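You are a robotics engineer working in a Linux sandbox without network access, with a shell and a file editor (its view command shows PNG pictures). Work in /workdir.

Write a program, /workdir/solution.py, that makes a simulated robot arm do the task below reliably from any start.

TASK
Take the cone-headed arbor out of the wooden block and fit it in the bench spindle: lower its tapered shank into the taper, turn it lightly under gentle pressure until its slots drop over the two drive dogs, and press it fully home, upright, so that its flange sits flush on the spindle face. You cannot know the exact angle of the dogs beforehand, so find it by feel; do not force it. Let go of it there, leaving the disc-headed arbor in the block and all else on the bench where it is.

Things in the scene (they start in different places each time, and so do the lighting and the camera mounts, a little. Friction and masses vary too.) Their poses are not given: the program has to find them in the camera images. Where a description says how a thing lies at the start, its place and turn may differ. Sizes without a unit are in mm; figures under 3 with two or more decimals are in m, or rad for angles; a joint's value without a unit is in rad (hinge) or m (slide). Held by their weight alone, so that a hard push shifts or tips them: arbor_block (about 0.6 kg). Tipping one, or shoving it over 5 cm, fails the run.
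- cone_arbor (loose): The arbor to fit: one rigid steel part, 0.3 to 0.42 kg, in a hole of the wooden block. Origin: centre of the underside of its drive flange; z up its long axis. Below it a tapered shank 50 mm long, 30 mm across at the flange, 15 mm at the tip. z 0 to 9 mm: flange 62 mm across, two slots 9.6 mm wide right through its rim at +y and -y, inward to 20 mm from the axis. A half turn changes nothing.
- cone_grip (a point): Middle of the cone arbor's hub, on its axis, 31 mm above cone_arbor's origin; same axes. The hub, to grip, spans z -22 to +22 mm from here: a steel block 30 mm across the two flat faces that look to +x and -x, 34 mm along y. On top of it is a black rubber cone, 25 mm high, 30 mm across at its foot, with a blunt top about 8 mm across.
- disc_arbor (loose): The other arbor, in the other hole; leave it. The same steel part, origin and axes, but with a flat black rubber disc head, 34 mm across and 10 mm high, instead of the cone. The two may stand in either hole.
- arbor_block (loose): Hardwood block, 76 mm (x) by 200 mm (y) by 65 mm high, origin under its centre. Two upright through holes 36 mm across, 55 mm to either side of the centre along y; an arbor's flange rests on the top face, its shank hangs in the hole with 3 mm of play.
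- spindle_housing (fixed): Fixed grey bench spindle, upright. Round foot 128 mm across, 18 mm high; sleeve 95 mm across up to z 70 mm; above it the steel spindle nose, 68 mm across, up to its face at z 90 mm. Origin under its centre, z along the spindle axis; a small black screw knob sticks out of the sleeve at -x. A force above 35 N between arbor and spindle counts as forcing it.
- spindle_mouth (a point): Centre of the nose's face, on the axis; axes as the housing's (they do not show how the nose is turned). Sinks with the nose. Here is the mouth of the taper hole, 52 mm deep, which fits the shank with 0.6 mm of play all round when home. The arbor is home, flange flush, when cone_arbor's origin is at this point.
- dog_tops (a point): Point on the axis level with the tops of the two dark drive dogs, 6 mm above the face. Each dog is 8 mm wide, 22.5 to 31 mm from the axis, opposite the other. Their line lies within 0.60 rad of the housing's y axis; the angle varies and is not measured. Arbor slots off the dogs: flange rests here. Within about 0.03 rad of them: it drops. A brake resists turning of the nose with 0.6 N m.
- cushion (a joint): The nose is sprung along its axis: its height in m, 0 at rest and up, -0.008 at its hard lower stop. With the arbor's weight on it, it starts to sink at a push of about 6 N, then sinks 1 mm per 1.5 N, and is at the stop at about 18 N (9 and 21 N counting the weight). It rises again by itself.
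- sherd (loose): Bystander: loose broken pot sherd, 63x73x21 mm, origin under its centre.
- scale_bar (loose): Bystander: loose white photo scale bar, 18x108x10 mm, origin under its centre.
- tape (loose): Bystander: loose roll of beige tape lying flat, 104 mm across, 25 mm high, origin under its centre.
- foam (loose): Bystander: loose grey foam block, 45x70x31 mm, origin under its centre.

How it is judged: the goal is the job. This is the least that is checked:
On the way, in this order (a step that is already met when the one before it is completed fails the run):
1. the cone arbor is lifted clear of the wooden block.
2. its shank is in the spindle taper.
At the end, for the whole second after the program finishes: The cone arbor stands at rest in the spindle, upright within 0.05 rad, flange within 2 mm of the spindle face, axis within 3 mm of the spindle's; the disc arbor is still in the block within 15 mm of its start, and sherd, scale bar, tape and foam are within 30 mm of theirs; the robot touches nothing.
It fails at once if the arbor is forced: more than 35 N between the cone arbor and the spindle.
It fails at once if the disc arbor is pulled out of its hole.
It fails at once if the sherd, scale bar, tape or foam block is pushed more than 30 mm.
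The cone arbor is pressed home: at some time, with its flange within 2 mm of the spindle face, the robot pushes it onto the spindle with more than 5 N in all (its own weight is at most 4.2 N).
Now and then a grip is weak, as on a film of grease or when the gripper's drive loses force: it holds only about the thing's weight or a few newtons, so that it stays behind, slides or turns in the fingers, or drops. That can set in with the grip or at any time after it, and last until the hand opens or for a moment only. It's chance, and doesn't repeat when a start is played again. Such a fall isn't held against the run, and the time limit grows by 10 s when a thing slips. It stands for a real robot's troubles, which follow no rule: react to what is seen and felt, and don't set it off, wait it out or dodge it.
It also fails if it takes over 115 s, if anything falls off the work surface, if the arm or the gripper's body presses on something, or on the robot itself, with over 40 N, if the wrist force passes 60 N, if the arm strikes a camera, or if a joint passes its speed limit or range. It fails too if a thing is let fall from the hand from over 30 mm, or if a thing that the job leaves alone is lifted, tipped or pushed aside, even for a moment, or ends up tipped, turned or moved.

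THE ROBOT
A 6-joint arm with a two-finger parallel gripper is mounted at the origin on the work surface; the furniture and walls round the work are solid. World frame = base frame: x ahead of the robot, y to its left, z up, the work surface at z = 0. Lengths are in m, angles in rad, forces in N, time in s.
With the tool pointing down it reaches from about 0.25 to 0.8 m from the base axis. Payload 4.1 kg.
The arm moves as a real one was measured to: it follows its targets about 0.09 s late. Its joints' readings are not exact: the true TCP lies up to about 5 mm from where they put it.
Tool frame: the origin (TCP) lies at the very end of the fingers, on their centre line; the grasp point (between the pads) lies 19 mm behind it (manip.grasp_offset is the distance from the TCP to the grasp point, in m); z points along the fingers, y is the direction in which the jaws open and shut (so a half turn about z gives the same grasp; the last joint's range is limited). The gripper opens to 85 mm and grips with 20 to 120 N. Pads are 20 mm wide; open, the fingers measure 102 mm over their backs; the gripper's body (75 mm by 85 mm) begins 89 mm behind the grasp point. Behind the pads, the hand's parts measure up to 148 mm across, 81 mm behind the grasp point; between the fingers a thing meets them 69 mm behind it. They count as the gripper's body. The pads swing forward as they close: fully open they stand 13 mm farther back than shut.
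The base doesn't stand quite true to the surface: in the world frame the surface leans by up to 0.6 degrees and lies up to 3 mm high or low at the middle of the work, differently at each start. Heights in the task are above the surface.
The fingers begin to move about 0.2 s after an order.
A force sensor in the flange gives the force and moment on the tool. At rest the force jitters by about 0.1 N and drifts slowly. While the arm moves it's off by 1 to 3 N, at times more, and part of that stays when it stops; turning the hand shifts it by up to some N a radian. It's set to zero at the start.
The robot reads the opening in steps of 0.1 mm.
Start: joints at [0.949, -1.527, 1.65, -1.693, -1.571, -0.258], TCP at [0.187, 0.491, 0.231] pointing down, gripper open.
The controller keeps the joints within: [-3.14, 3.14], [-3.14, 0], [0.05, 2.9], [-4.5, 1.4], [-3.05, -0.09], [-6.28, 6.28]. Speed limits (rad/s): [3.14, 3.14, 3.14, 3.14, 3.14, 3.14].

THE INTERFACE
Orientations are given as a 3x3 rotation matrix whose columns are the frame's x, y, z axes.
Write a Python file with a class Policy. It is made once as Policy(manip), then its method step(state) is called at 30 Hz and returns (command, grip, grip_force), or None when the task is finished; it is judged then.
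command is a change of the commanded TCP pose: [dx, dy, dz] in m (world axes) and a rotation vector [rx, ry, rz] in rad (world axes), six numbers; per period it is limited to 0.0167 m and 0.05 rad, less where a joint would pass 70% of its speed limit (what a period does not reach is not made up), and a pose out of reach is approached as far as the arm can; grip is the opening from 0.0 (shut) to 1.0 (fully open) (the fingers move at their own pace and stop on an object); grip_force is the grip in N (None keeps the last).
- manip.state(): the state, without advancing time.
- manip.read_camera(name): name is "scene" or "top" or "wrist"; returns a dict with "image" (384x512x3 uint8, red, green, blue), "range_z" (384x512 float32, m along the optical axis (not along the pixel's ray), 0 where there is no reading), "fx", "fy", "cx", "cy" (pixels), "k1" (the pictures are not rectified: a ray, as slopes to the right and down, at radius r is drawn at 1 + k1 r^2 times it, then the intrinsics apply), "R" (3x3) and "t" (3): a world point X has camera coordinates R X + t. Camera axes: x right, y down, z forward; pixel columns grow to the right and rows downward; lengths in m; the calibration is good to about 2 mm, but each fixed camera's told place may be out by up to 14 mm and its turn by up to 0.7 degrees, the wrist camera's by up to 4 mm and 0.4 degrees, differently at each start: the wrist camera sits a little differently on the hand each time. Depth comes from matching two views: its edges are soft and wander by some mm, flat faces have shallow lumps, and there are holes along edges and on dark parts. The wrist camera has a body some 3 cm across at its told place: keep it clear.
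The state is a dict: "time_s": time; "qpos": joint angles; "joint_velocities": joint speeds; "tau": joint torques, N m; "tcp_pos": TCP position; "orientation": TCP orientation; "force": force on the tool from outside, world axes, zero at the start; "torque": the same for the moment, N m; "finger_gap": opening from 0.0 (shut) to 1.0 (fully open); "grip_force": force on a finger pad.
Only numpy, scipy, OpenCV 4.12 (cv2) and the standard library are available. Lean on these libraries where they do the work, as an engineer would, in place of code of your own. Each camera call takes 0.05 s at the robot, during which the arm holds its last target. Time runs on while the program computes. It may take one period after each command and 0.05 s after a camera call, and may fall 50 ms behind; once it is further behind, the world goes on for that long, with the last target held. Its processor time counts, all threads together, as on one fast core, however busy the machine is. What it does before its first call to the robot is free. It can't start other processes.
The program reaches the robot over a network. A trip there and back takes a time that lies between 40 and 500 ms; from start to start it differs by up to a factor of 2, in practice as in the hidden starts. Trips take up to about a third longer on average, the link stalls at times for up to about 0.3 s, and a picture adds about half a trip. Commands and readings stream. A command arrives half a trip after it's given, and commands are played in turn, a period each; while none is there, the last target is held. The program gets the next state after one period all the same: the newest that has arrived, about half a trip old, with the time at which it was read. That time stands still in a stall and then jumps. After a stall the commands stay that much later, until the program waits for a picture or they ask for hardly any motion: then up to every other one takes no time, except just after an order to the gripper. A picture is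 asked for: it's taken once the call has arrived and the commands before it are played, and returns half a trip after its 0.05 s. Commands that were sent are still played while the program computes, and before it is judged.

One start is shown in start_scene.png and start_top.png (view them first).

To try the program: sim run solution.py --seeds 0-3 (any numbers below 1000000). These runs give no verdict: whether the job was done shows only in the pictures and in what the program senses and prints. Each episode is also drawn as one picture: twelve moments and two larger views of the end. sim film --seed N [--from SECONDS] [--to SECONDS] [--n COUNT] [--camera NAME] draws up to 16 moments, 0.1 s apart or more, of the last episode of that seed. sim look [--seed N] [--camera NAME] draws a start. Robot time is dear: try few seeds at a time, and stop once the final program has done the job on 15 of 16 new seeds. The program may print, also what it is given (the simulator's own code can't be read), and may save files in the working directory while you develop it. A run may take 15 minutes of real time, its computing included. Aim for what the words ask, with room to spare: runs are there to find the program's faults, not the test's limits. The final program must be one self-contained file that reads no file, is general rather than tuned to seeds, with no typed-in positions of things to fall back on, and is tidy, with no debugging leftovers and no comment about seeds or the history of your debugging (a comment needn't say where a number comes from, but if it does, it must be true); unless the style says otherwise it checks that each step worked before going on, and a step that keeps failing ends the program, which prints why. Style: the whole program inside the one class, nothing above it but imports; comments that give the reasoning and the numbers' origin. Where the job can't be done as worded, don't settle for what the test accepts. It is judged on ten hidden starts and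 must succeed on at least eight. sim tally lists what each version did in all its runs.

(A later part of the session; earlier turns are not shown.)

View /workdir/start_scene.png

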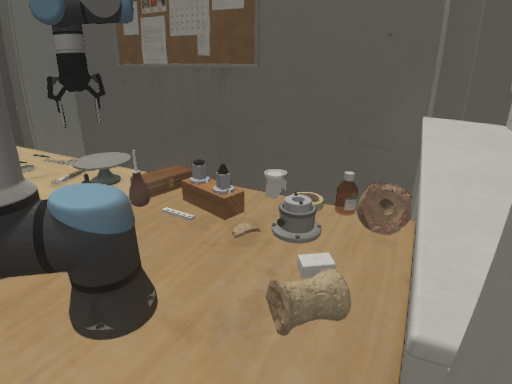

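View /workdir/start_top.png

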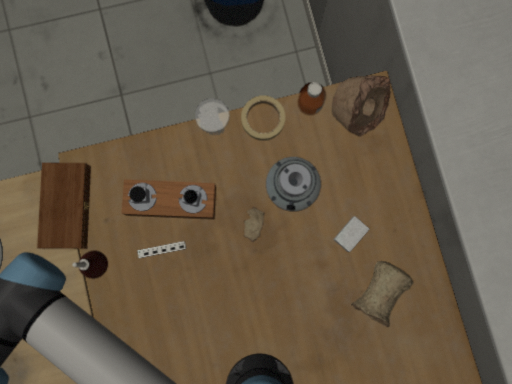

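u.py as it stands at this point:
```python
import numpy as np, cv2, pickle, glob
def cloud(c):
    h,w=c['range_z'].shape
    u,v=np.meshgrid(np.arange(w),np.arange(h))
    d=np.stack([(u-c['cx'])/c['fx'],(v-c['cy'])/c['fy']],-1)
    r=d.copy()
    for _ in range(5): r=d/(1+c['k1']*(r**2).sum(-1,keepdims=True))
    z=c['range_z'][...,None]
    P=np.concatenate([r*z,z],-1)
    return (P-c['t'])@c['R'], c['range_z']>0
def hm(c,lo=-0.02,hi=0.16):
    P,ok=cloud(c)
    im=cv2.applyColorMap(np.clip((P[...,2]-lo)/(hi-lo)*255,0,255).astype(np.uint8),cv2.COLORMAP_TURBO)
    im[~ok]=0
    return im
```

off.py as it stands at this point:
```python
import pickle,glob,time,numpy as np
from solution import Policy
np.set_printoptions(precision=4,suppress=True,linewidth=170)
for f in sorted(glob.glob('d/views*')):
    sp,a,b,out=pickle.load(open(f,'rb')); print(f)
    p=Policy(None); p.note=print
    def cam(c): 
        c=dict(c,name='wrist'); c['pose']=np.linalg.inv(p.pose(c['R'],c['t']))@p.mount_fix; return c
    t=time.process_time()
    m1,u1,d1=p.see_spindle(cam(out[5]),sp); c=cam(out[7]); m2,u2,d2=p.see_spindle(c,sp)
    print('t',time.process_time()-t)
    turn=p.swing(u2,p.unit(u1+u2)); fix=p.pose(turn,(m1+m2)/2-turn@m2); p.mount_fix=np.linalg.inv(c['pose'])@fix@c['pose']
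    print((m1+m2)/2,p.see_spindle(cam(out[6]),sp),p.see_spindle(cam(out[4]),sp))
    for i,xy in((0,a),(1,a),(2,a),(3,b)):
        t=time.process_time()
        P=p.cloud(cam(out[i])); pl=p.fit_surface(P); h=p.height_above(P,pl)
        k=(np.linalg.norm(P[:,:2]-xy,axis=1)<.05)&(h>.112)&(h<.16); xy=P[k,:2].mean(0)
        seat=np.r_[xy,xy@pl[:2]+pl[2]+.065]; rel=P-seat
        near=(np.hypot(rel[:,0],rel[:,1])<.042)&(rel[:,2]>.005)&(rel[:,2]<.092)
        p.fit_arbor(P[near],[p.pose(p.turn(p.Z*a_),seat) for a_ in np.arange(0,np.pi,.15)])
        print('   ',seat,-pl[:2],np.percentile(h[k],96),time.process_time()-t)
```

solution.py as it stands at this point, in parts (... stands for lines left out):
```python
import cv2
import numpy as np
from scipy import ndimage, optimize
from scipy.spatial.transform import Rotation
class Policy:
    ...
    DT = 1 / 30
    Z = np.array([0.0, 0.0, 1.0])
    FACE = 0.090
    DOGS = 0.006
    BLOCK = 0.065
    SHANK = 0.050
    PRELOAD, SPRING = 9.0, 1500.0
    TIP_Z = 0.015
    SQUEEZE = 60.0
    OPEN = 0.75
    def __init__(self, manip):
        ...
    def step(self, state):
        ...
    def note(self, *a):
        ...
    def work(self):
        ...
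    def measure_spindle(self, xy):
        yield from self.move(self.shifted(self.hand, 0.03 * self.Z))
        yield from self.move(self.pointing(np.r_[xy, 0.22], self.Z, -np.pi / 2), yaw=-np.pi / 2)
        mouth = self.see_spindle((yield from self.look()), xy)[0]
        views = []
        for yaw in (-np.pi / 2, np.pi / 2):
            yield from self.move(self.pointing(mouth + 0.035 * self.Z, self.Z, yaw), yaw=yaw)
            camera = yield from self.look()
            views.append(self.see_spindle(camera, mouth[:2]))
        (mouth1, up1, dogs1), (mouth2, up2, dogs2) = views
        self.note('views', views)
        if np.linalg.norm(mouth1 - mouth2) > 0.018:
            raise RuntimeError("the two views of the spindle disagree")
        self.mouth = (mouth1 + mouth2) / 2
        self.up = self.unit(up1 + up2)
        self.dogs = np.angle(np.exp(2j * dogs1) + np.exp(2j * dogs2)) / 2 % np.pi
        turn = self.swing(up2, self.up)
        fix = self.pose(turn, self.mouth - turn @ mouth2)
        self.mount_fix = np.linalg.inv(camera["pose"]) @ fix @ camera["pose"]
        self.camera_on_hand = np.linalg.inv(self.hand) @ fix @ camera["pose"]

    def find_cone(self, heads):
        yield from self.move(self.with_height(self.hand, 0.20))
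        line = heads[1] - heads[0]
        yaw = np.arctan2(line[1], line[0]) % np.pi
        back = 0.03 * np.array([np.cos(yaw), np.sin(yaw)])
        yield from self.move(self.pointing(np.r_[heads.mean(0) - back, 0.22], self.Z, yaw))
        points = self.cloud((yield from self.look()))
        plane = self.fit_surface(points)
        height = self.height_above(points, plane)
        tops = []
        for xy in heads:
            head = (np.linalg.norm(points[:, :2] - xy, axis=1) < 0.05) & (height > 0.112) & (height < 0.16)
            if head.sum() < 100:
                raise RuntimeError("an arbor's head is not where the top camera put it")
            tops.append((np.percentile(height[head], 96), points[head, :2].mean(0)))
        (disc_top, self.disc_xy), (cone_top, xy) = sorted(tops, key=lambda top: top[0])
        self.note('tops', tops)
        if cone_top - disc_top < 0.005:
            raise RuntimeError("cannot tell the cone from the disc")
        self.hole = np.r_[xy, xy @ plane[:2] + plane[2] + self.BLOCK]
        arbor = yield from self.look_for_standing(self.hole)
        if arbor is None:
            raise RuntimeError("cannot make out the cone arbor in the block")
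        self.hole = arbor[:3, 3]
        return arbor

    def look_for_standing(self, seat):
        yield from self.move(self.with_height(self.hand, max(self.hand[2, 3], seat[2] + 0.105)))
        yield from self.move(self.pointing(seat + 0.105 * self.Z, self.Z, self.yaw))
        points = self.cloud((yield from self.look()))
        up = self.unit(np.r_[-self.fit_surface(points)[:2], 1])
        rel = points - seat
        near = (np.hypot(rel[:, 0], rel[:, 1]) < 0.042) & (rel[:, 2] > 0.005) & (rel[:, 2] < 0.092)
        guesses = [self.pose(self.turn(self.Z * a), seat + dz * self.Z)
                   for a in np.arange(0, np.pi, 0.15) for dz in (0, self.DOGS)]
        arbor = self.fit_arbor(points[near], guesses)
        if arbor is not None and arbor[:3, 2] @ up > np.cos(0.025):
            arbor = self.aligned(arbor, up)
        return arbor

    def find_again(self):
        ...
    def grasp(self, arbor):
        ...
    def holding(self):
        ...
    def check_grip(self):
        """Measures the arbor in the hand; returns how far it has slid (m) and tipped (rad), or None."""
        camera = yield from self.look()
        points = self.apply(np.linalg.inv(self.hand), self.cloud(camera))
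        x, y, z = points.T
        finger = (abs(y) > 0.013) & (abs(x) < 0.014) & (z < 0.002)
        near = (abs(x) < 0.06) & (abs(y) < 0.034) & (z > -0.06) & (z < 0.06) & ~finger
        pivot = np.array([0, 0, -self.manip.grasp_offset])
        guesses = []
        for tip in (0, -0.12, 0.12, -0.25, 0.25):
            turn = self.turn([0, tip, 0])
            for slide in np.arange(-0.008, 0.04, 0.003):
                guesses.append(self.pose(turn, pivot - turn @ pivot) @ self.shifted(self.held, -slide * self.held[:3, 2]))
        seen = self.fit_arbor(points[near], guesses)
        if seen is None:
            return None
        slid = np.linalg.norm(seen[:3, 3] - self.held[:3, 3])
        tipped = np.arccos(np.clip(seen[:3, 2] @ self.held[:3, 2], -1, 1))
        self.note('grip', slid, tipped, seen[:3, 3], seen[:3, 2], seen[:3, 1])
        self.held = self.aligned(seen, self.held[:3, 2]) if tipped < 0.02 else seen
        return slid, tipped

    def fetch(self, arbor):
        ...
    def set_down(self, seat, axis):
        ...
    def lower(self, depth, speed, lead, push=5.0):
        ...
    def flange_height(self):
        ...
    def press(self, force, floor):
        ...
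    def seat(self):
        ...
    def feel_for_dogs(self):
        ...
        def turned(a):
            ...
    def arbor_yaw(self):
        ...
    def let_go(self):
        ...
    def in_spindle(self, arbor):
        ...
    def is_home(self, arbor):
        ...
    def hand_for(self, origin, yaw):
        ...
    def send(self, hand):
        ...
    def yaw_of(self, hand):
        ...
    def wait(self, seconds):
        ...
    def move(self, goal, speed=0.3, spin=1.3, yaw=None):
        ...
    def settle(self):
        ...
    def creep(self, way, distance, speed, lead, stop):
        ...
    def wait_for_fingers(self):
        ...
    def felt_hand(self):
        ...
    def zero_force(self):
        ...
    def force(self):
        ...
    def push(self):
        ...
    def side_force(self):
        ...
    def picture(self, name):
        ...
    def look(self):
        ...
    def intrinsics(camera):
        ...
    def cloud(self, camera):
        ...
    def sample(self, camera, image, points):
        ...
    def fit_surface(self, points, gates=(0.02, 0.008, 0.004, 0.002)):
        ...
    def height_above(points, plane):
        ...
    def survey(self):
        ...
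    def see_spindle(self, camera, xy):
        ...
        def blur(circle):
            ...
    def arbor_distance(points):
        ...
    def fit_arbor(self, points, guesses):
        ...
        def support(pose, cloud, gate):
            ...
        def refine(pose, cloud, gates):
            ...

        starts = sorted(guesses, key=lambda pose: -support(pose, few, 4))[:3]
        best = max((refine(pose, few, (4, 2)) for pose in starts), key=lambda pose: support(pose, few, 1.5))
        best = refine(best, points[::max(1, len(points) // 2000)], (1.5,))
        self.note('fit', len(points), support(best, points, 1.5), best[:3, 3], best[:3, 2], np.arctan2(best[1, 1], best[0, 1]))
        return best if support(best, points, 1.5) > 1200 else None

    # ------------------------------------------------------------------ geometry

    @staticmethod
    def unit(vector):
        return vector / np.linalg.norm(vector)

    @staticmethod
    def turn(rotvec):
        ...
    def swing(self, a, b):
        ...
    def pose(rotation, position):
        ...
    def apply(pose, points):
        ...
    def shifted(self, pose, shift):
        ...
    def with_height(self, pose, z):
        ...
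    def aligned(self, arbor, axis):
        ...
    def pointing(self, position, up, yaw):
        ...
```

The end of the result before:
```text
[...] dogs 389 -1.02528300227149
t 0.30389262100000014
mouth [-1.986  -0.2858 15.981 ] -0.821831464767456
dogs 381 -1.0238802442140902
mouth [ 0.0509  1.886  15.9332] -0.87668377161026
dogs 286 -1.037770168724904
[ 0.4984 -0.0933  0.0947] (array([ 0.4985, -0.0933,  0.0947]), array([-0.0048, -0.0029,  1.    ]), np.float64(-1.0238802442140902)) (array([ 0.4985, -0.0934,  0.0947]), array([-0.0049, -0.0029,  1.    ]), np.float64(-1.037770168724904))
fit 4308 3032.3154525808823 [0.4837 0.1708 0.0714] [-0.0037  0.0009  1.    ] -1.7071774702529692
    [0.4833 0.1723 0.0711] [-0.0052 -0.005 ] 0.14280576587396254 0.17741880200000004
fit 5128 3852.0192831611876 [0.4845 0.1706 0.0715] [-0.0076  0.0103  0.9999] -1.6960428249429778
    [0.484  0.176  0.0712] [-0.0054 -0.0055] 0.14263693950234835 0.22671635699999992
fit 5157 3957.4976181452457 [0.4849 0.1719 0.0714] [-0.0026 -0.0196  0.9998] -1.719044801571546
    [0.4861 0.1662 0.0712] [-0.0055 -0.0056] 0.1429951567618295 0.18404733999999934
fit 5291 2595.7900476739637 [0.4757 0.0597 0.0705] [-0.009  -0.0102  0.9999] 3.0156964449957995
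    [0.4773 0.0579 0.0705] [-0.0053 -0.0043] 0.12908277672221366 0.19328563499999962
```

```bash
cd /workdir; python3 - <<'E'
s=open('solution.py').read()
s=s.replace('''    # ------------------------------------------------------------------ geometry
''','''    def trace_flange(self, camera, points, arbor):
        local = self.apply(np.linalg.inv(arbor), points) * 1000
        x, y, z = abs(local.T[0]), abs(local.T[1]), local.T[2]
        top = (np.hypot(x, y) < 28) & ((x > 19) | ((y > 21) & (x > 8))) & (abs(z - 9) < 3)
        if top.sum() < 50:
            return arbor
        arbor = self.shifted(arbor, (np.median(z[top]) - 9) / 1000 * arbor[:3, 2])
        angles = np.linspace(0, np.pi / 2 - 0.22, 20)
        along = np.linspace(22, 29, 6)
        quarter = np.r_[np.c_[31 * np.cos(angles), 31 * np.sin(angles), np.cos(angles), np.sin(angles)],
                        [[4.8, y, -1, 0] for y in along], [[x, 20, 0, 1] for x in (1, 2.5)]]
        outline = np.vstack([quarter * [i, j, i, j] for i in (1, -1) for j in (1, -1)])
        edge = np.c_[outline[:, :2], np.full(len(outline), 9)] / 1000
        out = np.c_[outline[:, 2:], np.zeros(len(outline))]
        inner = self.apply(arbor, edge - 0.002 * out)
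        expected = self.apply(np.linalg.inv(camera["pose"]), inner)[:, 2]
        seen = abs(self.sample(camera, cv2.medianBlur(camera["range_z"], 3), inner) - expected) < 0.004
        if seen.sum() < 15:
            return arbor
        sides = np.array([edge[seen] - 0.0007 * out[seen], edge[seen] + 0.0007 * out[seen]])
        blue = cv2.GaussianBlur(np.log(camera["image"][..., 2].astype(np.float32) + 5), (0, 0), 0.7)

        def moved(v):
            return arbor @ self.pose(self.turn(self.Z * v[2] / 25), np.r_[v[:2], 0] / 1000)

        def blur(v):
            inside, outside = self.sample(camera, blue, self.apply(moved(v), sides))
            return -np.mean(np.tanh(2 * (inside - outside)))

        fit = optimize.minimize(blur, np.zeros(3), method="Nelder-Mead",
                                options={"initial_simplex": np.r_[np.zeros((1, 3)), 0.7 * np.eye(3)], "xatol": 0.02, "fatol": 0.001})
        self.note('trace', seen.sum(), fit.x, fit.fun, moved(fit.x)[:3, 3], np.arctan2(moved(fit.x)[1, 1], moved(fit.x)[0, 1]))
        return moved(fit.x) if abs(fit.x).max() < 2.5 else arbor

    # ------------------------------------------------------------------ geometry
''')
s=s.replace('''        points = self.cloud((yield from self.look()))
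        up = self.unit''','''        camera = yield from self.look()
        points = self.cloud(camera)
        up = self.unit''')
s=s.replace('''np.cos(0.025):
            arbor = self.aligned(arbor, up)''','''np.cos(0.06):
            arbor = self.trace_flange(camera, points[near], self.aligned(arbor, up))''')
s=s.replace('''        self.held = self.aligned(seen, self.held[:3, 2]) if tipped < 0.02 else seen
''','''        if tipped < 0.04:
            seen = self.aligned(seen, self.held[:3, 2])
        seen = self.trace_flange(camera, self.apply(self.hand, points[near]), self.hand @ seen)
        self.held = np.linalg.inv(self.hand) @ seen
        self.note('held', self.held[:3, 3], self.held[:3, 1])
''')
open('solution.py','w').write(s)
s=open('off.py').read()
s=s.replace("p.fit_arbor(P[near]","A=p.fit_arbor(P[near]").replace("        print('   '","        p.trace_flange(cam(out[i]),P[near],p.aligned(A,p.unit(np.r_[-pl[:2],1])))\n        print('   '")
open('off.py','w').write(s)
E
OMP_NUM_THREADS=1 OPENBLAS_NUM_THREADS=1 python3 off.py | grep -E 'trace|views'
cat > devtail.py <<'E'


_Base = Policy
class Policy(_Base):
    def __init__(self, m):
        super().__init__(m)
        np.set_printoptions(precision=4, suppress=True, linewidth=170)
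        self.log, self.pics, self.notes = [], [], []
    def note(self, *a):
        self.notes.append((self.state['time_s'],)+a)
        if a[0] not in ('mouth','dogs','fit','trace','views','tops'): print(f"{self.state['time_s']:.1f}", *[round(float(x),4) if isinstance(x,float) else x for x in a])
    def picture(self, name):
        c = super().picture(name)
        self.pics.append(dict(c, hand=self.hand, time=self.state['time_s'], held=getattr(self,'held',None)))
        return c
    def step(self, s):
        r = None
        try:
            r = super().step(s)
            self.log.append(np.r_[s['time_s'], s['tcp_pos'], self.hand[:3,3], self.yaw, s['force'], s['torque'], s['finger_gap'], s['grip_force'], self.tare, s['qpos']])
        finally:
            if r is None:
                import pickle
                name = f"d/run_{self.pics[0]['t'][0]:.5f}.pkl"
                print(name)
                pickle.dump(dict(log=np.array(self.log), pics=self.pics, notes=self.notes, vars={k:v for k,v in vars(self).items() if isinstance(v,(np.ndarray,float))}), open(name,'wb'))
        return r
E
cat solution.py devtail.py > dev.py
```

```text
d/views_0.420_-0.235.pkl
trace 101 [ 0.1137 -0.3819  0.4483] -0.7173119187355042 [0.5151 0.2018 0.067 ] -2.0144253913511942
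trace 76 [-0.7048  0.6305  1.1534] -0.47097697854042053 [0.5159 0.2024 0.067 ] 2.7358403520004124
trace 80 [0.1729 0.3593 0.6891] -0.722934365272522 [0.516 0.202 0.067] -2.00917720371535
trace 75 [0.0581 0.3332 0.7036] -0.7201501131057739 [0.4895 0.0949 0.066 ] -1.9601872100622797
d/views_0.425_-0.207.pkl
trace 82 [-1.4823 -1.323   0.7215] -0.4167664647102356 [0.4766 0.0812 0.0659] -2.7836706295208606
trace 68 [-1.6677 -1.3308  1.0164] -0.4418242275714874 [0.4755 0.0808 0.066 ] -2.772819977162794
trace 77 [-0.0563 -0.2183 -0.7859] -0.7284001708030701 [0.4757 0.0809 0.0661] 1.8494041835125294
trace 82 [-0.2292 -0.1153 -0.616 ] -0.7318402528762817 [0.4475 0.1869 0.0662] 1.7958216150895052
d/views_0.505_-0.093.pkl
trace 102 [ 0.0856 -0.1819  0.0096] -0.7574065923690796 [0.4836 0.1711 0.0712] -1.7067681473714438
trace 81 [-0.1986 -0.6947 -0.0292] -0.7307810187339783 [0.4847 0.1716 0.0713] -1.697106272110498
trace 80 [0.2252 0.2027 0.4156] -0.7790852785110474 [0.4848 0.1713 0.0712] -1.7024514720007282
trace 60 [ 1.6692 -1.1872  0.916 ] -0.4721757471561432 [0.4769 0.061  0.0704] 3.052359863308103
```

```bash
cd /workdir; python3 - <<'E'
s=open('solution.py').read()
s=s.replace('''            return arbor
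        arbor = self.shifted(arbor, (np''','''            return 0, arbor
        arbor = self.shifted(arbor, (np''').replace('''< 15:
            return arbor''','''< 15:
            return 0, arbor''').replace("return moved(fit.x) if abs(fit.x).max() < 2.5 else arbor","return (-fit.fun, moved(fit.x)) if abs(fit.x).max() < 2.5 else (0, arbor)")
s=s.replace('''            arbor = self.trace_flange(camera, points[near], self.aligned(arbor, up))''','''            arbor = self.aligned(arbor, up)
            traces = [self.trace_flange(camera, points[near], arbor @ self.pose(self.turn(self.Z * quarter), 0))
                      for quarter in (0, np.pi / 2)]
            arbor = max(traces, key=lambda trace: trace[0])[1]''')
s=s.replace("seen = self.trace_flange(camera, self.apply(self.hand, points[near]), self.hand @ seen)","seen = self.trace_flange(camera, self.apply(self.hand, points[near]), self.hand @ seen)[1]")
open('solution.py','w').write(s)
E
cat solution.py devtail.py > dev.py; sim run dev.py --seeds 0-1
```

```text
seed 0: ran (51.94 s, 0.18 s of it while the program computed)
  peaks (forces smoothed over 0.04 s; joint_speed as a share of its limit): {'wrist_N': 11.13, 'joint_speed': 0.41}
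  printed:
    18.9 grip 0.0014 0.0238 [-0.0013 -0.0003  0.0154] [ 0.0237 -0.0014 -0.9997] [-0.9997  0.0075 -0.0237]
    18.9 held [-0.0005 -0.0004  0.0158] [-0.9999  0.0125  0.    ]
    22.1 grip 0.0006 0.0208 [-0.001  -0.0002  0.0154] [ 0.0208  0.0002 -0.9998] [-0.9997  0.0151 -0.0208]
    22.1 held [-0.0007 -0.      0.0158] [-0.9997  0.0249 -0.    ]
    24.6 unsettled [[ 0.      0.     -0.0009 -0.0002]
     [ 0.     -0.      0.0004  0.0001]
     [ 0.0007 -0.0007 -0.     -0.0004]
     [ 0.      0.      0.      0.    ]]
    29.2 unsettled [[ 0.      0.     -0.0009 -0.0002]
     [ 0.     -0.      0.0004  0.0001]
     [ 0.0007 -0.0007 -0.     -0.0003]
     [ 0.      0.      0.      0.    ]]
    31.3 unsettled [[ 0.      0.     -0.0009 -0.0002]
     [ 0.     -0.      0.0004  0.0001]
     [ 0.0007 -0.0007 -0.     -0.0003]
     [ 0.      0.      0.      0.    ]]
    34.7 unsettled [[-0.     -0.      0.0009  0.0002]
     [-0.      0.     -0.0005 -0.0001]
     [-0.0008  0.0006  0.      0.0005]
     [ 0.      0.      0.      0.    ]]
    34.8 press 0.0028 [-3.658   0.7737 13.4826]
    34.8 touch 0.0058
    37.4 drop 0.1588 0.1773 0.15 [ 0.2684 -0.9621  5.6931]
    39.4 unsettled [[ 0.      0.     -0.0009 -0.0002]
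     [ 0.     -0.      0.0004  0.0001]
     [ 0.0008 -0.0005 -0.     -0.0003]
     [ 0.      0.      0.      0.    ]]
    42.7 unsettled [[-0.     -0.      0.0012  0.0003]
     [-0.      0.     -0.0007 -0.0001]
     [-0.0012  0.0006  0.      0.0006]
     [ 0.      0.      0.      0.    ]]
    44.9 unsettled [[-0.     -0.      0.0018  0.0005]
     [-0.      0.     -0.0009 -0.0002]
     [-0.0017  0.001   0.      0.0008]
     [ 0.      0.      0.      0.    ]]
    45.0 side [-2.682   0.2812 15.0886]
    47.0 unsettled [[-0.     -0.      0.0018  0.0005]
     [-0.      0.     -0.0009 -0.0002]
     [-0.0017  0.001   0.      0.0008]
     [ 0.      0.      0.      0.    ]]
    47.1 press -0.0048 [-2.7194  0.3042 14.8628]
    47.1 touch -0.0009
    50.5 final [0.0013 0.0005 0.0001] [-0.0001  0.0002  0.    ]
    The arbor is home.
    d/run_0.03673.pkl
seed 1: ran (51.08 s, 0.34 s of it while the program computed)
  peaks (forces smoothed over 0.04 s; joint_speed as a share of its limit): {'wrist_N': 12.18, 'joint_speed': 0.41}
  printed:
    20.5 grip 0.0009 0.025 [-0.0009 -0.0003  0.0151] [ 0.025  -0.0005 -0.9997] [0.9996 0.0144 0.025 ]
    20.5 held [-0.0002 -0.0003  0.0156] [ 1.     -0.0071 -0.    ]
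    24.6 grip 0.0008 0.024 [-0.0009 -0.0002  0.0151] [ 0.024   0.0004 -0.9997] [0.9996 0.0144 0.024 ]
    24.6 held [-0.0005 -0.      0.0156] [ 1.     -0.0059  0.    ]
    27.1 unsettled [[-0.      0.     -0.0006 -0.0002]
     [ 0.      0.      0.0006  0.0002]
     [ 0.0003 -0.0008  0.     -0.0003]
     [ 0.      0.      0.      0.    ]]
    31.9 unsettled [[-0.      0.     -0.0006 -0.0002]
     [ 0.      0.      0.0006  0.0002]
     [ 0.0003 -0.0008  0.     -0.0003]
     [ 0.      0.      0.      0.    ]]
    34.0 unsettled [[-0.     -0.     -0.0006 -0.0002]
     [ 0.      0.      0.0006  0.0002]
     [ 0.0003 -0.0008  0.     -0.0003]
     [ 0.      0.      0.      0.    ]]
    37.7 unsettled [[-0.0001  0.      0.0008  0.0002]
     [ 0.      0.0001 -0.0008 -0.0002]
     [-0.0004  0.001   0.      0.0005]
     [ 0.      0.      0.      0.    ]]
    37.8 press 0.0025 [-2.4775  2.3106 13.7867]
    37.8 touch 0.0057
    40.2 drop 0.1437 0.1703 0.15 [2.2539 1.4386 7.0335]
    42.3 unsettled [[ 0.     -0.     -0.0006 -0.0002]
     [ 0.     -0.      0.0006  0.0002]
     [ 0.0004 -0.0007  0.     -0.0003]
     [ 0.      0.      0.      0.    ]]
    45.9 unsettled [[-0.0001  0.      0.0009  0.0002]
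     [ 0.      0.0001 -0.0011 -0.0002]
     [-0.0008  0.0011  0.      0.0007]
     [ 0.      0.      0.      0.    ]]
    46.0 press -0.0052 [-1.7865  2.7522 15.6131]
    46.0 touch -0.0008
    49.6 final [ 0.0012 -0.0008 -0.0001] [-0.      0.0003 -0.    ]
    The arbor is home.
    d/run_0.03618.pkl
seed 0 drawn, picture: /workdir/pics/film_9_0.png
seed 1 drawn, picture: /workdir/pics/film_9_1.png
2 run
```

```bash
cd /workdir; cat > plot.py <<'E'
import sys,pickle,numpy as np,cv2
from u import hm
d=pickle.load(open(sys.argv[1],'rb')); L=d['log']
t0=float(sys.argv[2]) if len(sys.argv)>2 else 0; t1=float(sys.argv[3]) if len(sys.argv)>3 else 999
L=L[(L[:,0]>=t0)&(L[:,0]<=t1)]; t=L[:,0]; W=1536
def pan(ys,name,h=190):
    im=np.full((h,W,3),255,np.uint8); ys=np.array(ys); lo,hi=ys.min(),ys.max()+1e-9
    X=lambda t_:(t_-t[0])/(t[-1]-t[0])*(W-10)+5
    for s in range(int(t[0])+1,int(t[-1])+1):
        cv2.line(im,(int(X(s)),0),(int(X(s)),h),(230,)*3); 
        if s%2==0: cv2.putText(im,str(s),(int(X(s)),h-2),0,.35,(0,0,0))
    if lo<0<hi: y0=int(h-5-(0-lo)/(hi-lo)*(h-10)); cv2.line(im,(0,y0),(W,y0),(180,)*3)
    for y,c in zip(ys,[(0,0,255),(0,160,0),(255,0,0)]):
        cv2.polylines(im,[np.c_[X(t),h-5-(y-lo)/(hi-lo)*(h-10)].astype(np.int32)],False,c)
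    cv2.putText(im,f'{name} {lo:.4f}..{hi:.4f}',(5,14),0,.5,(0,0,0)); return im
rows=[pan([L[:,3],L[:,6]],'z'),pan([L[:,7]],'yaw',90),pan((L[:,8:11]-L[:,16:19]).T,'F',260),pan(L[:,11:14].T,'T',140),pan([L[:,14],L[:,15]/100],'gap,grip',120)]
P=[cv2.putText(np.ascontiguousarray(c['image'][...,::-1]),f"{c['time']:.1f}",(5,20),0,.6,(0,255,255)) for c in d['pics'] if t0<=c['time']<=t1][-6:]
P+=[np.zeros((384,512,3),np.uint8)]*(-len(P)%3)
rows+=[np.hstack(P[i:i+3]) for i in range(0,len(P),3)]
cv2.imwrite('m.png',np.vstack(rows))
E
python3 plot.py d/run_0.03673.pkl 12; python3 -c "
import pickle,numpy as np
np.set_printoptions(precision=4, suppress=True, linewidth=170)
for f in ('d/run_0.03673.pkl','d/run_0.03618.pkl'):
  for n in pickle.load(open(f,'rb'))['notes']:
    if n[1] in('fit','trace','views','tops'): print(*n)"
```

View /workdir/m.png

View /workdir/pics/film_9_0.png

```text
10.5083 views [(array([ 0.497 , -0.0916,  0.0947]), array([-0.0125, -0.0045,  0.9999]), np.float64(-1.0330647237909059)), (array([ 0.4999, -0.0947,  0.0947]), array([ 0.0033, -0.0011,  1.    ]), np.float64(-1.033551582397682))]
12.625 tops [(np.float64(0.1430233791976779), array([0.4826, 0.1706])), (np.float64(0.12906341102151817), array([0.4781, 0.0638]))]
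13.875 fit 5210 3903.2180867697157 [0.4843 0.1709 0.0715] [-0.006   0.0084  0.9999] -1.725424786145452
13.875 trace 81 [-0.1261 -0.5911  0.498 ] -0.7327231168746948 [0.4845 0.1718 0.0713] -1.7054219323240525
13.875 trace 82 [-0.5472  0.1361  0.1664] -0.4819413721561432 [0.4845 0.1718 0.0711] -0.1479211632919717
18.875 fit 15606 7600.214394965558 [-0.0013 -0.0003  0.0154] [ 0.0237 -0.0014 -0.9997] 3.134078664940809
18.875 trace 66 [ 0.0164 -0.2377  0.1235] -0.7476044297218323 [0.484  0.1712 0.0955] -1.6929390603284389
22.0583 fit 9202 7310.108059419639 [-0.001  -0.0002  0.0154] [ 0.0208  0.0002 -0.9998] 3.1265132582286728
22.0583 trace 66 [-0.1327  0.3022  0.2446] -0.5866737365722656 [ 0.4984 -0.0935  0.1847] -1.170917033079008
50.475 fit 5213 3879.68870214988 [ 0.4983 -0.0935  0.0949] [-0.0098  0.0061  0.9999] 2.1097160649763493
50.475 trace 81 [ 1.7275 -0.3224  1.9786] -0.23717418313026428 [ 0.4998 -0.0926  0.0948] 2.1889136566455982
50.475 trace 86 [-1.0058 -0.8265  2.2998] -0.10121387988328934 [ 0.4994 -0.0937  0.0947] -2.5106253123435045
11.1083 views [(array([ 0.4369, -0.225 ,  0.0915]), array([0.0007, 0.0027, 1.    ]), np.float64(1.3292497656228959)), (array([ 0.4327, -0.2273,  0.0916]), array([0.0084, 0.0069, 0.9999]), np.float64(1.3280191562998518))]
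14.2417 tops [(np.float64(0.12943260331013043), array([0.4749, 0.0847])), (np.float64(0.1432485620940977), array([0.4453, 0.187 ]))]
15.4917 fit 5330 3897.944723489471 [0.4469 0.1861 0.0664] [-0.0033  0.0148  0.9999] 1.787878381129842
15.4917 trace 81 [0.1738 0.0936 0.9019] -0.7296900749206543 [0.4469 0.1866 0.0662] 1.8239336521376286
15.4917 trace 82 [ 0.0994 -0.2145  1.5619] -0.4800184369087219 [0.447  0.1866 0.0661] -2.8620525487668442
20.5417 fit 15581 7311.247522531536 [-0.0009 -0.0003  0.0151] [ 0.025  -0.0005 -0.9997] 0.014451697657844145
20.5417 trace 65 [-0.0014  0.03    0.5385] -0.7693955302238464 [0.4468 0.1863 0.0906] 1.8310300908191235
24.5583 fit 9276 7239.0983800622525 [-0.0009 -0.0002  0.0151] [ 0.024   0.0004 -0.9997] 0.014435178509720094
24.5583 trace 65 [ 0.1223 -0.2253  0.5093] -0.6192959547042847 [ 0.4354 -0.2261  0.1816] 1.1774815681751354
49.5583 fit 5314 3841.293749026885 [ 0.4348 -0.2264  0.0917] [0.0059 0.0213 0.9998] -1.8383581974213565
49.5583 trace 81 [-1.4668  0.638   2.4581] -0.25602540373802185 [ 0.436  -0.227   0.0914] -1.7400568166143338
49.5583 trace 87 [1.0341 0.7903 2.9294] -0.140079528093338 [ 0.4353 -0.2272  0.0914] -0.15043146165456228
```

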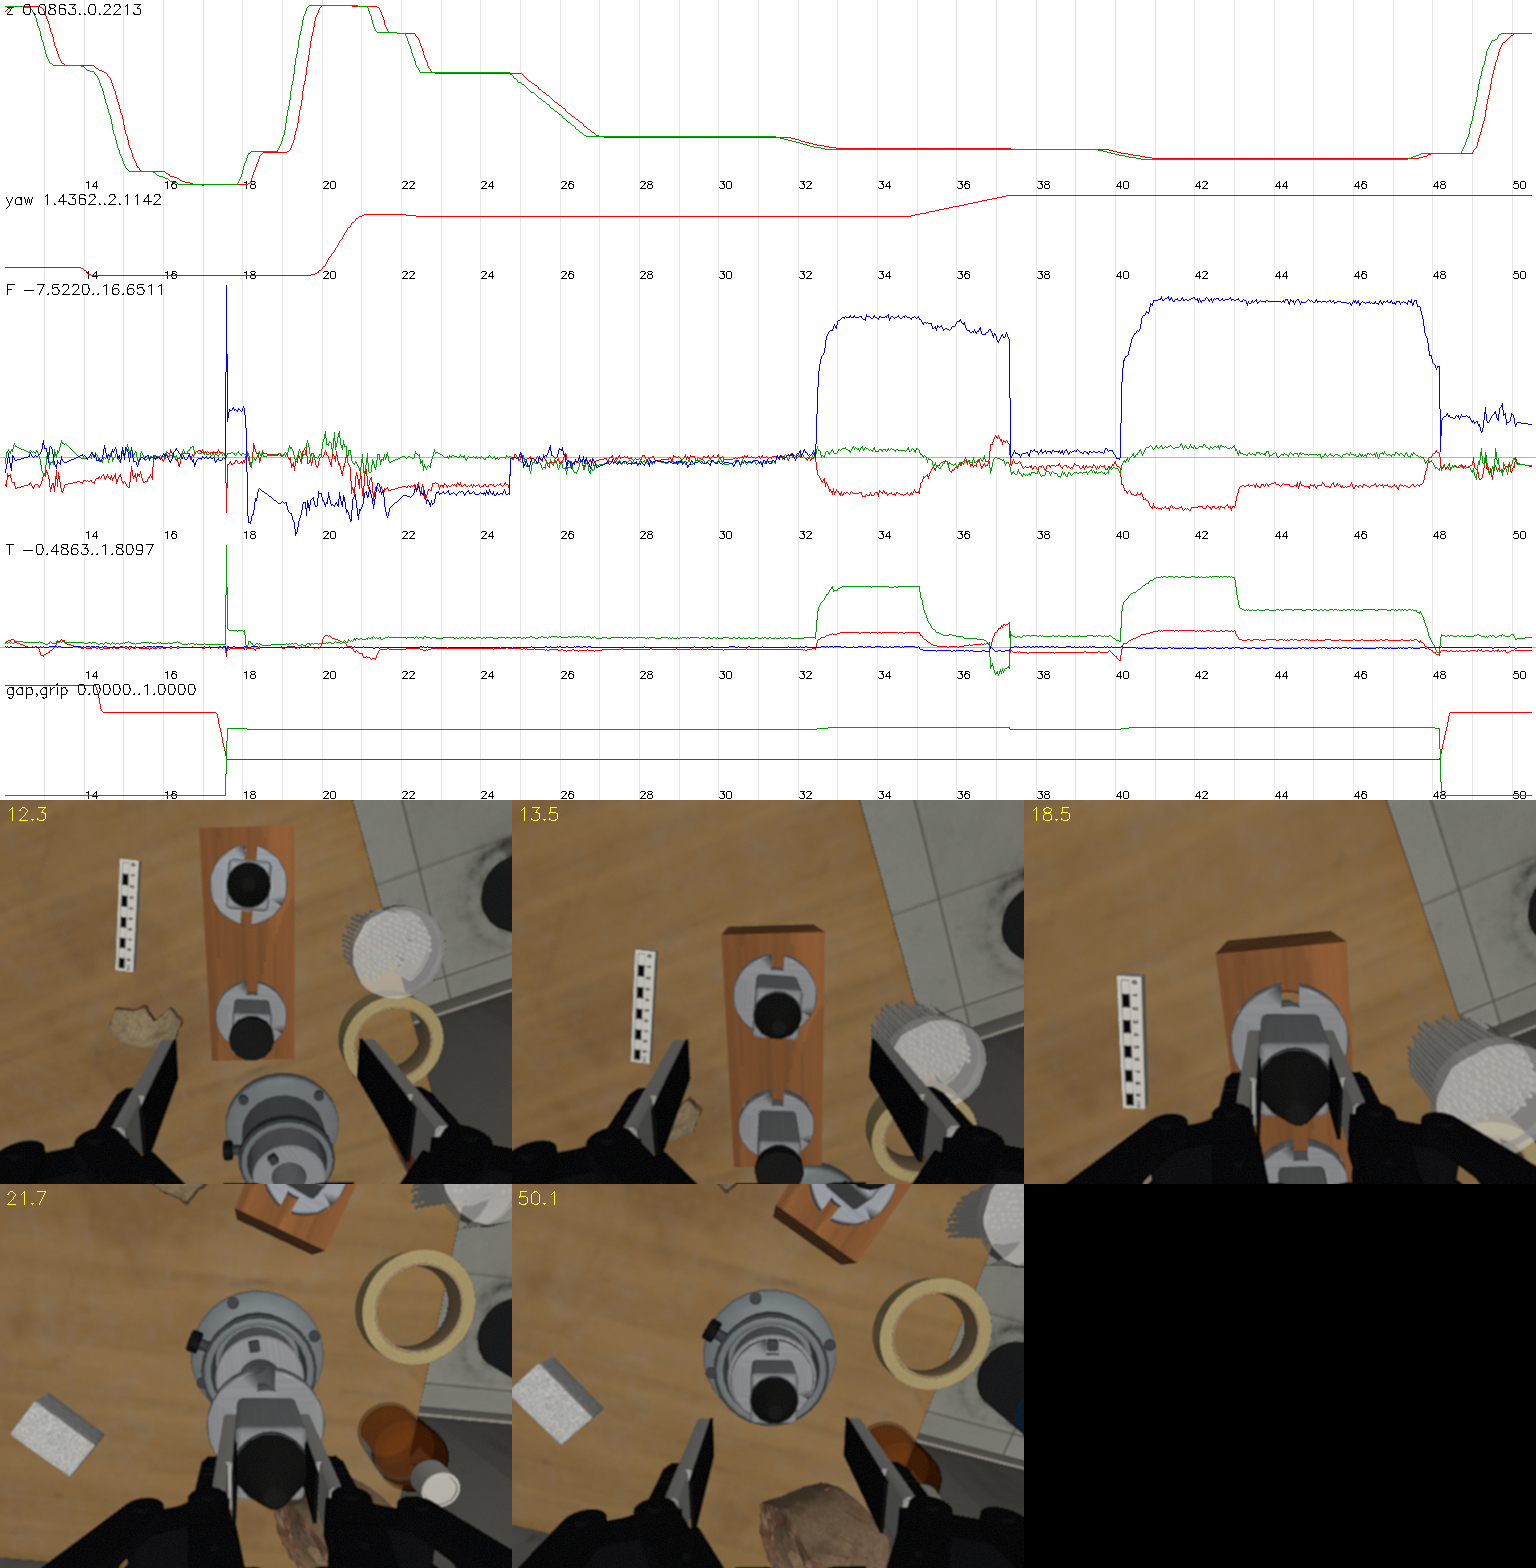

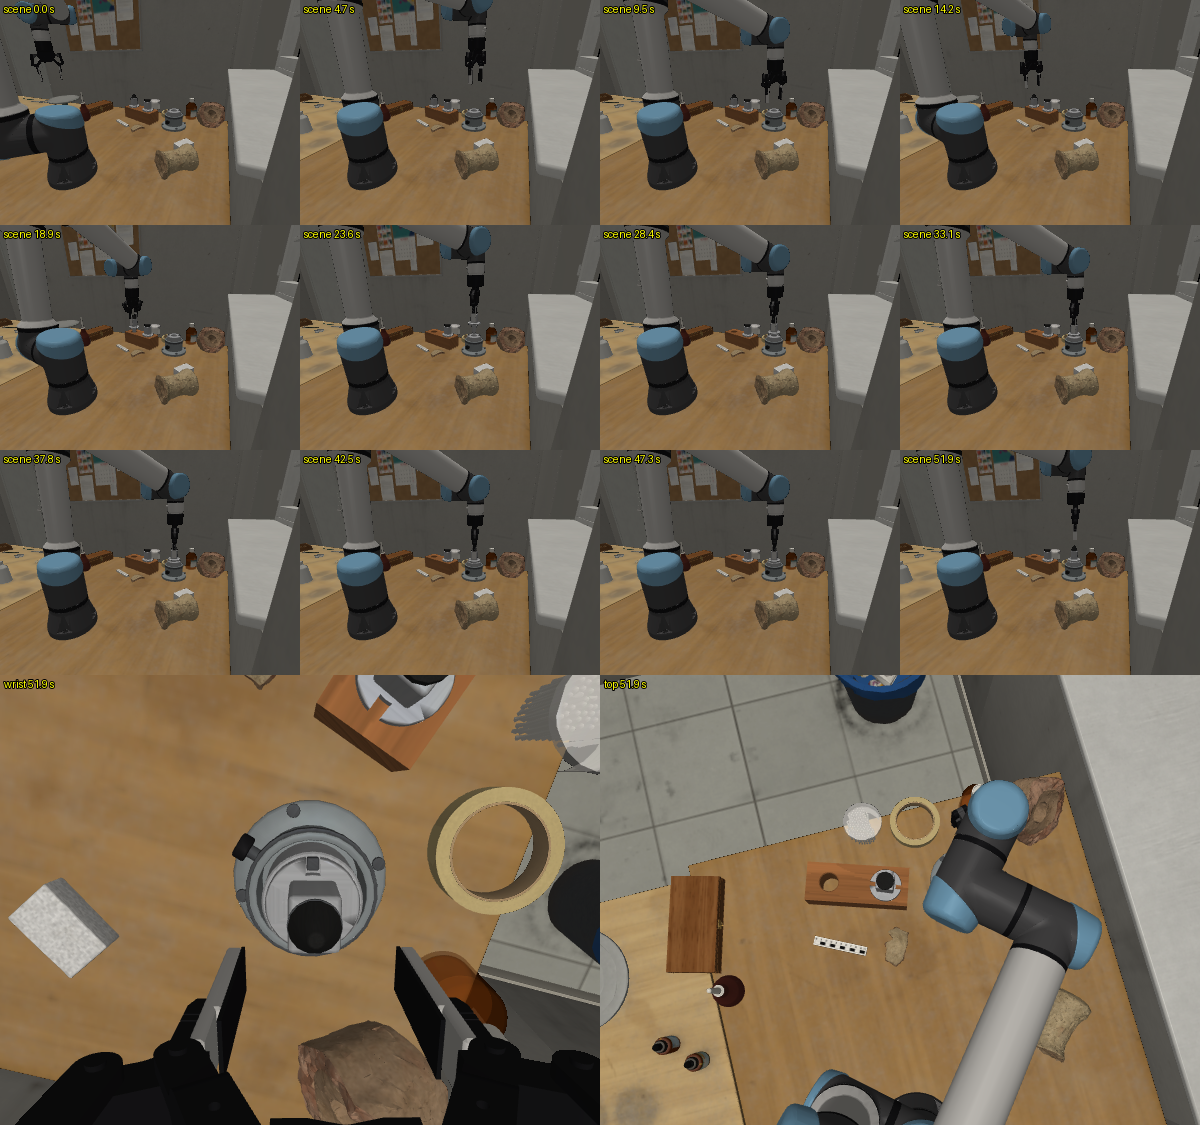

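```bash
cd /workdir; cat > off2.py <<'E'
import pickle,glob,time,numpy as np,cv2
from solution import Policy
np.set_printoptions(precision=4,suppress=True,linewidth=170)
for f in ('d/run_0.03673.pkl','d/run_0.03618.pkl'):
    d=pickle.load(open(f,'rb')); p=Policy(None); vars(p).update(d['vars']); print(f,p.mouth,p.up,p.dogs)
    for c in d['pics'][-4:]:
      for thr in (9,0.002,0.001,0.0006):
        c2=dict(c); z=c['range_z']; m=cv2.medianBlur(z,5)
        lap=abs(cv2.GaussianBlur(m,(0,0),1.0)-cv2.GaussianBlur(m,(0,0),3.0))
        c2['range_z']=np.where(cv2.dilate(lap,np.ones((3,3)))<thr,z,0)
        P=p.cloud(c2); i=[k for k,x in enumerate(d['pics']) if x is c][0]-len(d['pics'])
        n=[]; p.note=lambda *a:n.append(a)
        if i in(-4,-1):
            seat=p.hole if i==-4 else p.mouth; rel=P-seat
            near=(np.hypot(rel[:,0],rel[:,1])<.042)&(rel[:,2]>.005)&(rel[:,2]<.092)
            p.fit_arbor(P[near],[p.pose(p.turn(p.Z*a_),seat) for a_ in np.arange(0,np.pi,.15)])
            print(i,thr,n[0][1],int(n[0][2]),n[0][3]-seat,n[0][4]-p.up,n[0][5]%np.pi)
        else:
            P=p.apply(p.camera_on_hand@np.linalg.inv(c['pose']),P);x,y,z=P.T
            finger = (abs(y) > 0.013) & (abs(x) < 0.014) & (z < 0.002)
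            near = (abs(x) < 0.06) & (abs(y) < 0.034) & (z > -0.06) & (z < 0.06) & ~finger
            p.fit_arbor(P[near],[c['held']]); print(i,thr,*n[0][1:])
E
OMP_NUM_THREADS=1 python3 off2.py
python3 - <<'E'
import pickle,numpy as np
L=pickle.load(open('/workdir/d/run_0.03673.pkl','rb'))['log']
def fk(q):
    T=np.diag([-1.,-1,1,1])
    for t,d,a,al in zip(q,[.1625,0,0,.1333,.0997,.0996],[0,-.425,-.3922,0,0,0],[np.pi/2,0,0,np.pi/2,-np.pi/2,0]):
        c,s,ca,sa=np.cos(t),np.sin(t),np.cos(al),np.sin(al)
        T=T@np.array([[c,-s*ca,s*sa,a*c],[s,c*ca,-c*sa,a*s],[0,sa,ca,d],[0,0,0,1]])
    return T
for i in (0,200,420,800):
    T=fk(L[i,19:25]); print(T[:3,:3].T@(L[i,1:4]-T[:3,3]), np.arctan2(T[1,0],T[0,0]),L[i,7], L[i,19:25])
E
```

```text
d/run_0.03673.pkl [ 0.4985 -0.0932  0.0947] [-0.0046 -0.0028  1.    ] 2.108284500495499
-4 9 5201 3897 [-0.     -0.001   0.0002] [-0.0024  0.0109 -0.    ] 1.4119739387132877
-4 0.002 2394 1971 [-0.0001 -0.0008  0.    ] [-0.0004  0.0043  0.    ] 1.4232376097730803
-4 0.001 1016 843 [ 0.0008 -0.0011  0.0001] [ 0.0001  0.0133 -0.0001] 1.4188752758075807
-4 0.0006 635 533 [ 0.0016 -0.0011  0.0001] [-0.0014  0.0113 -0.    ] 1.41306666709798
-3 9 15616 7571.1562376027305 [-0.0012 -0.      0.015 ] [ 0.0217 -0.004  -0.9998] 3.1367931489208853
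-3 0.002 9457 4641.763897682449 [-0.0013 -0.0001  0.0151] [ 0.023  -0.003  -0.9997] 3.136692820392969
-3 0.001 7922 3700.529888778714 [-0.0013 -0.0002  0.0151] [ 0.0228 -0.0011 -0.9997] 3.134756992816412
-3 0.0006 7032 3127.845942808229 [-0.0014 -0.0002  0.015 ] [ 0.0249 -0.0009 -0.9997] 3.133994297342101
-2 9 9180 7296.993888076504 [-0.0012  0.0001  0.0151] [ 0.0221 -0.0025 -0.9998] 3.13126857378518
-2 0.002 4729 4015.183896391487 [-0.001   0.0005  0.0152] [ 0.0158  0.0026 -0.9999] 3.1254978049473108
-2 0.001 3665 3139.0917801559413 [-0.0008  0.0008  0.0154] [ 0.0099  0.0034 -0.9999] 3.1259617059500266
-2 0.0006 2968 2558.206045566887 [-0.0008  0.001   0.0154] [ 0.0076  0.0033 -1.    ] 3.1244805682041257
-1 9 5213 3879 [-0.0002 -0.0003  0.0003] [-0.0052  0.0089 -0.0001] 2.1097160649763493
-1 0.002 2154 1710 [-0.0004 -0.0003  0.0002] [-0.0065  0.0054 -0.0001] 2.1087760747187163
-1 0.001 1179 948 [-0.0002 -0.0005  0.0002] [-0.0091  0.0182 -0.0002] 2.150684730112083
-1 0.0006 670 550 [ 0.0002 -0.0005  0.0003] [-0.0123  0.0211 -0.0003] 2.1805521065993476
d/run_0.03618.pkl [ 0.4348 -0.2262  0.0916] [0.0046 0.0048 1.    ] 1.3286344609613738
-4 9 5301 3869 [ 0.     -0.0005  0.0002] [-0.01    0.01   -0.0001] 1.7931139176404929
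-4 0.002 3001 2414 [ 0.     -0.0005  0.0002] [-0.0081  0.013  -0.0001] 1.7994916298557941
-4 0.001 1541 1263 [-0.     -0.0005  0.0002] [-0.0068  0.015  -0.0002] 1.7807174652199202
-4 0.0006 957 802 [ 0.0002 -0.0005  0.0002] [-0.0104  0.0151 -0.0002] 1.7671491346797243
-3 9 15547 7267.432264789844 [-0.0009  0.      0.0148] [ 0.0249  0.0004 -0.9997] 0.006857878463279539
-3 0.002 9461 4324.253883975464 [-0.0009  0.0001  0.0149] [ 0.0223  0.0024 -0.9997] 0.010102810663365299
-3 0.001 7898 3392.857113148408 [-0.0009  0.0001  0.0149] [ 0.023   0.0009 -0.9997] 0.010756414583194976
-3 0.0006 6941 2803.9230094029267 [-0.0009  0.0002  0.0149] [ 0.0231 -0.0013 -0.9997] 0.008607795099796908
-2 9 9245 7216.290091176158 [-0.001   0.      0.0148] [ 0.0258 -0.0017 -0.9997] 0.012926766150359332
-2 0.002 4921 4140.616660614287 [-0.0009  0.0005  0.0149] [ 0.0211 -0.0034 -0.9998] 0.011218324256073537
-2 0.001 3851 3265.2405573149726 [-0.0009  0.0008  0.0149] [ 0.021  -0.0052 -0.9998] 0.01049059709560188
-2 0.0006 3079 2612.7100471559233 [-0.001   0.0008  0.0149] [ 0.0222 -0.0054 -0.9997] 0.012259147988352974
-1 9 5314 3841 [-0.     -0.0002  0.0002] [ 0.0013  0.0164 -0.0002] 1.3032344561684366
-1 0.002 2517 1962 [-0.0003 -0.0005  0.0003] [ 0.0066  0.0268 -0.0005] 1.293161993280002
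-1 0.001 1452 1167 [ 0.     -0.0006  0.0003] [ 0.0031  0.0314 -0.0007] 1.2644693789270036
-1 0.0006 898 741 [ 0.0001 -0.0002  0.0001] [ 0.0019  0.0274 -0.0005] 1.2226336763319405
[-0.00065092 -0.00027677  0.20840158] -0.36378832752806756 1.2070080010540218 [ 0.9489   -1.527108  1.649604 -1.6932   -1.5708   -0.258108]
[-7.04025656e-04  8.70792260e-05  2.08349983e-01] -2.3069603267742984 -0.38560770148222323 [-0.450252 -1.510452  1.900368 -1.960716 -1.570788  0.285912]
[-2.18159492e-05 -7.14120369e-04  2.08336288e-01] -0.13464741265314759 1.436170721265741 [ 0.073392 -1.461528  1.942416 -2.057532 -1.56534  -1.362756]
[ 0.00059285 -0.00039511  0.20834893] 0.3626202373719551 1.933427578630928 [-0.454212 -1.504944  1.915932 -1.983756 -1.56624  -2.387628]
```

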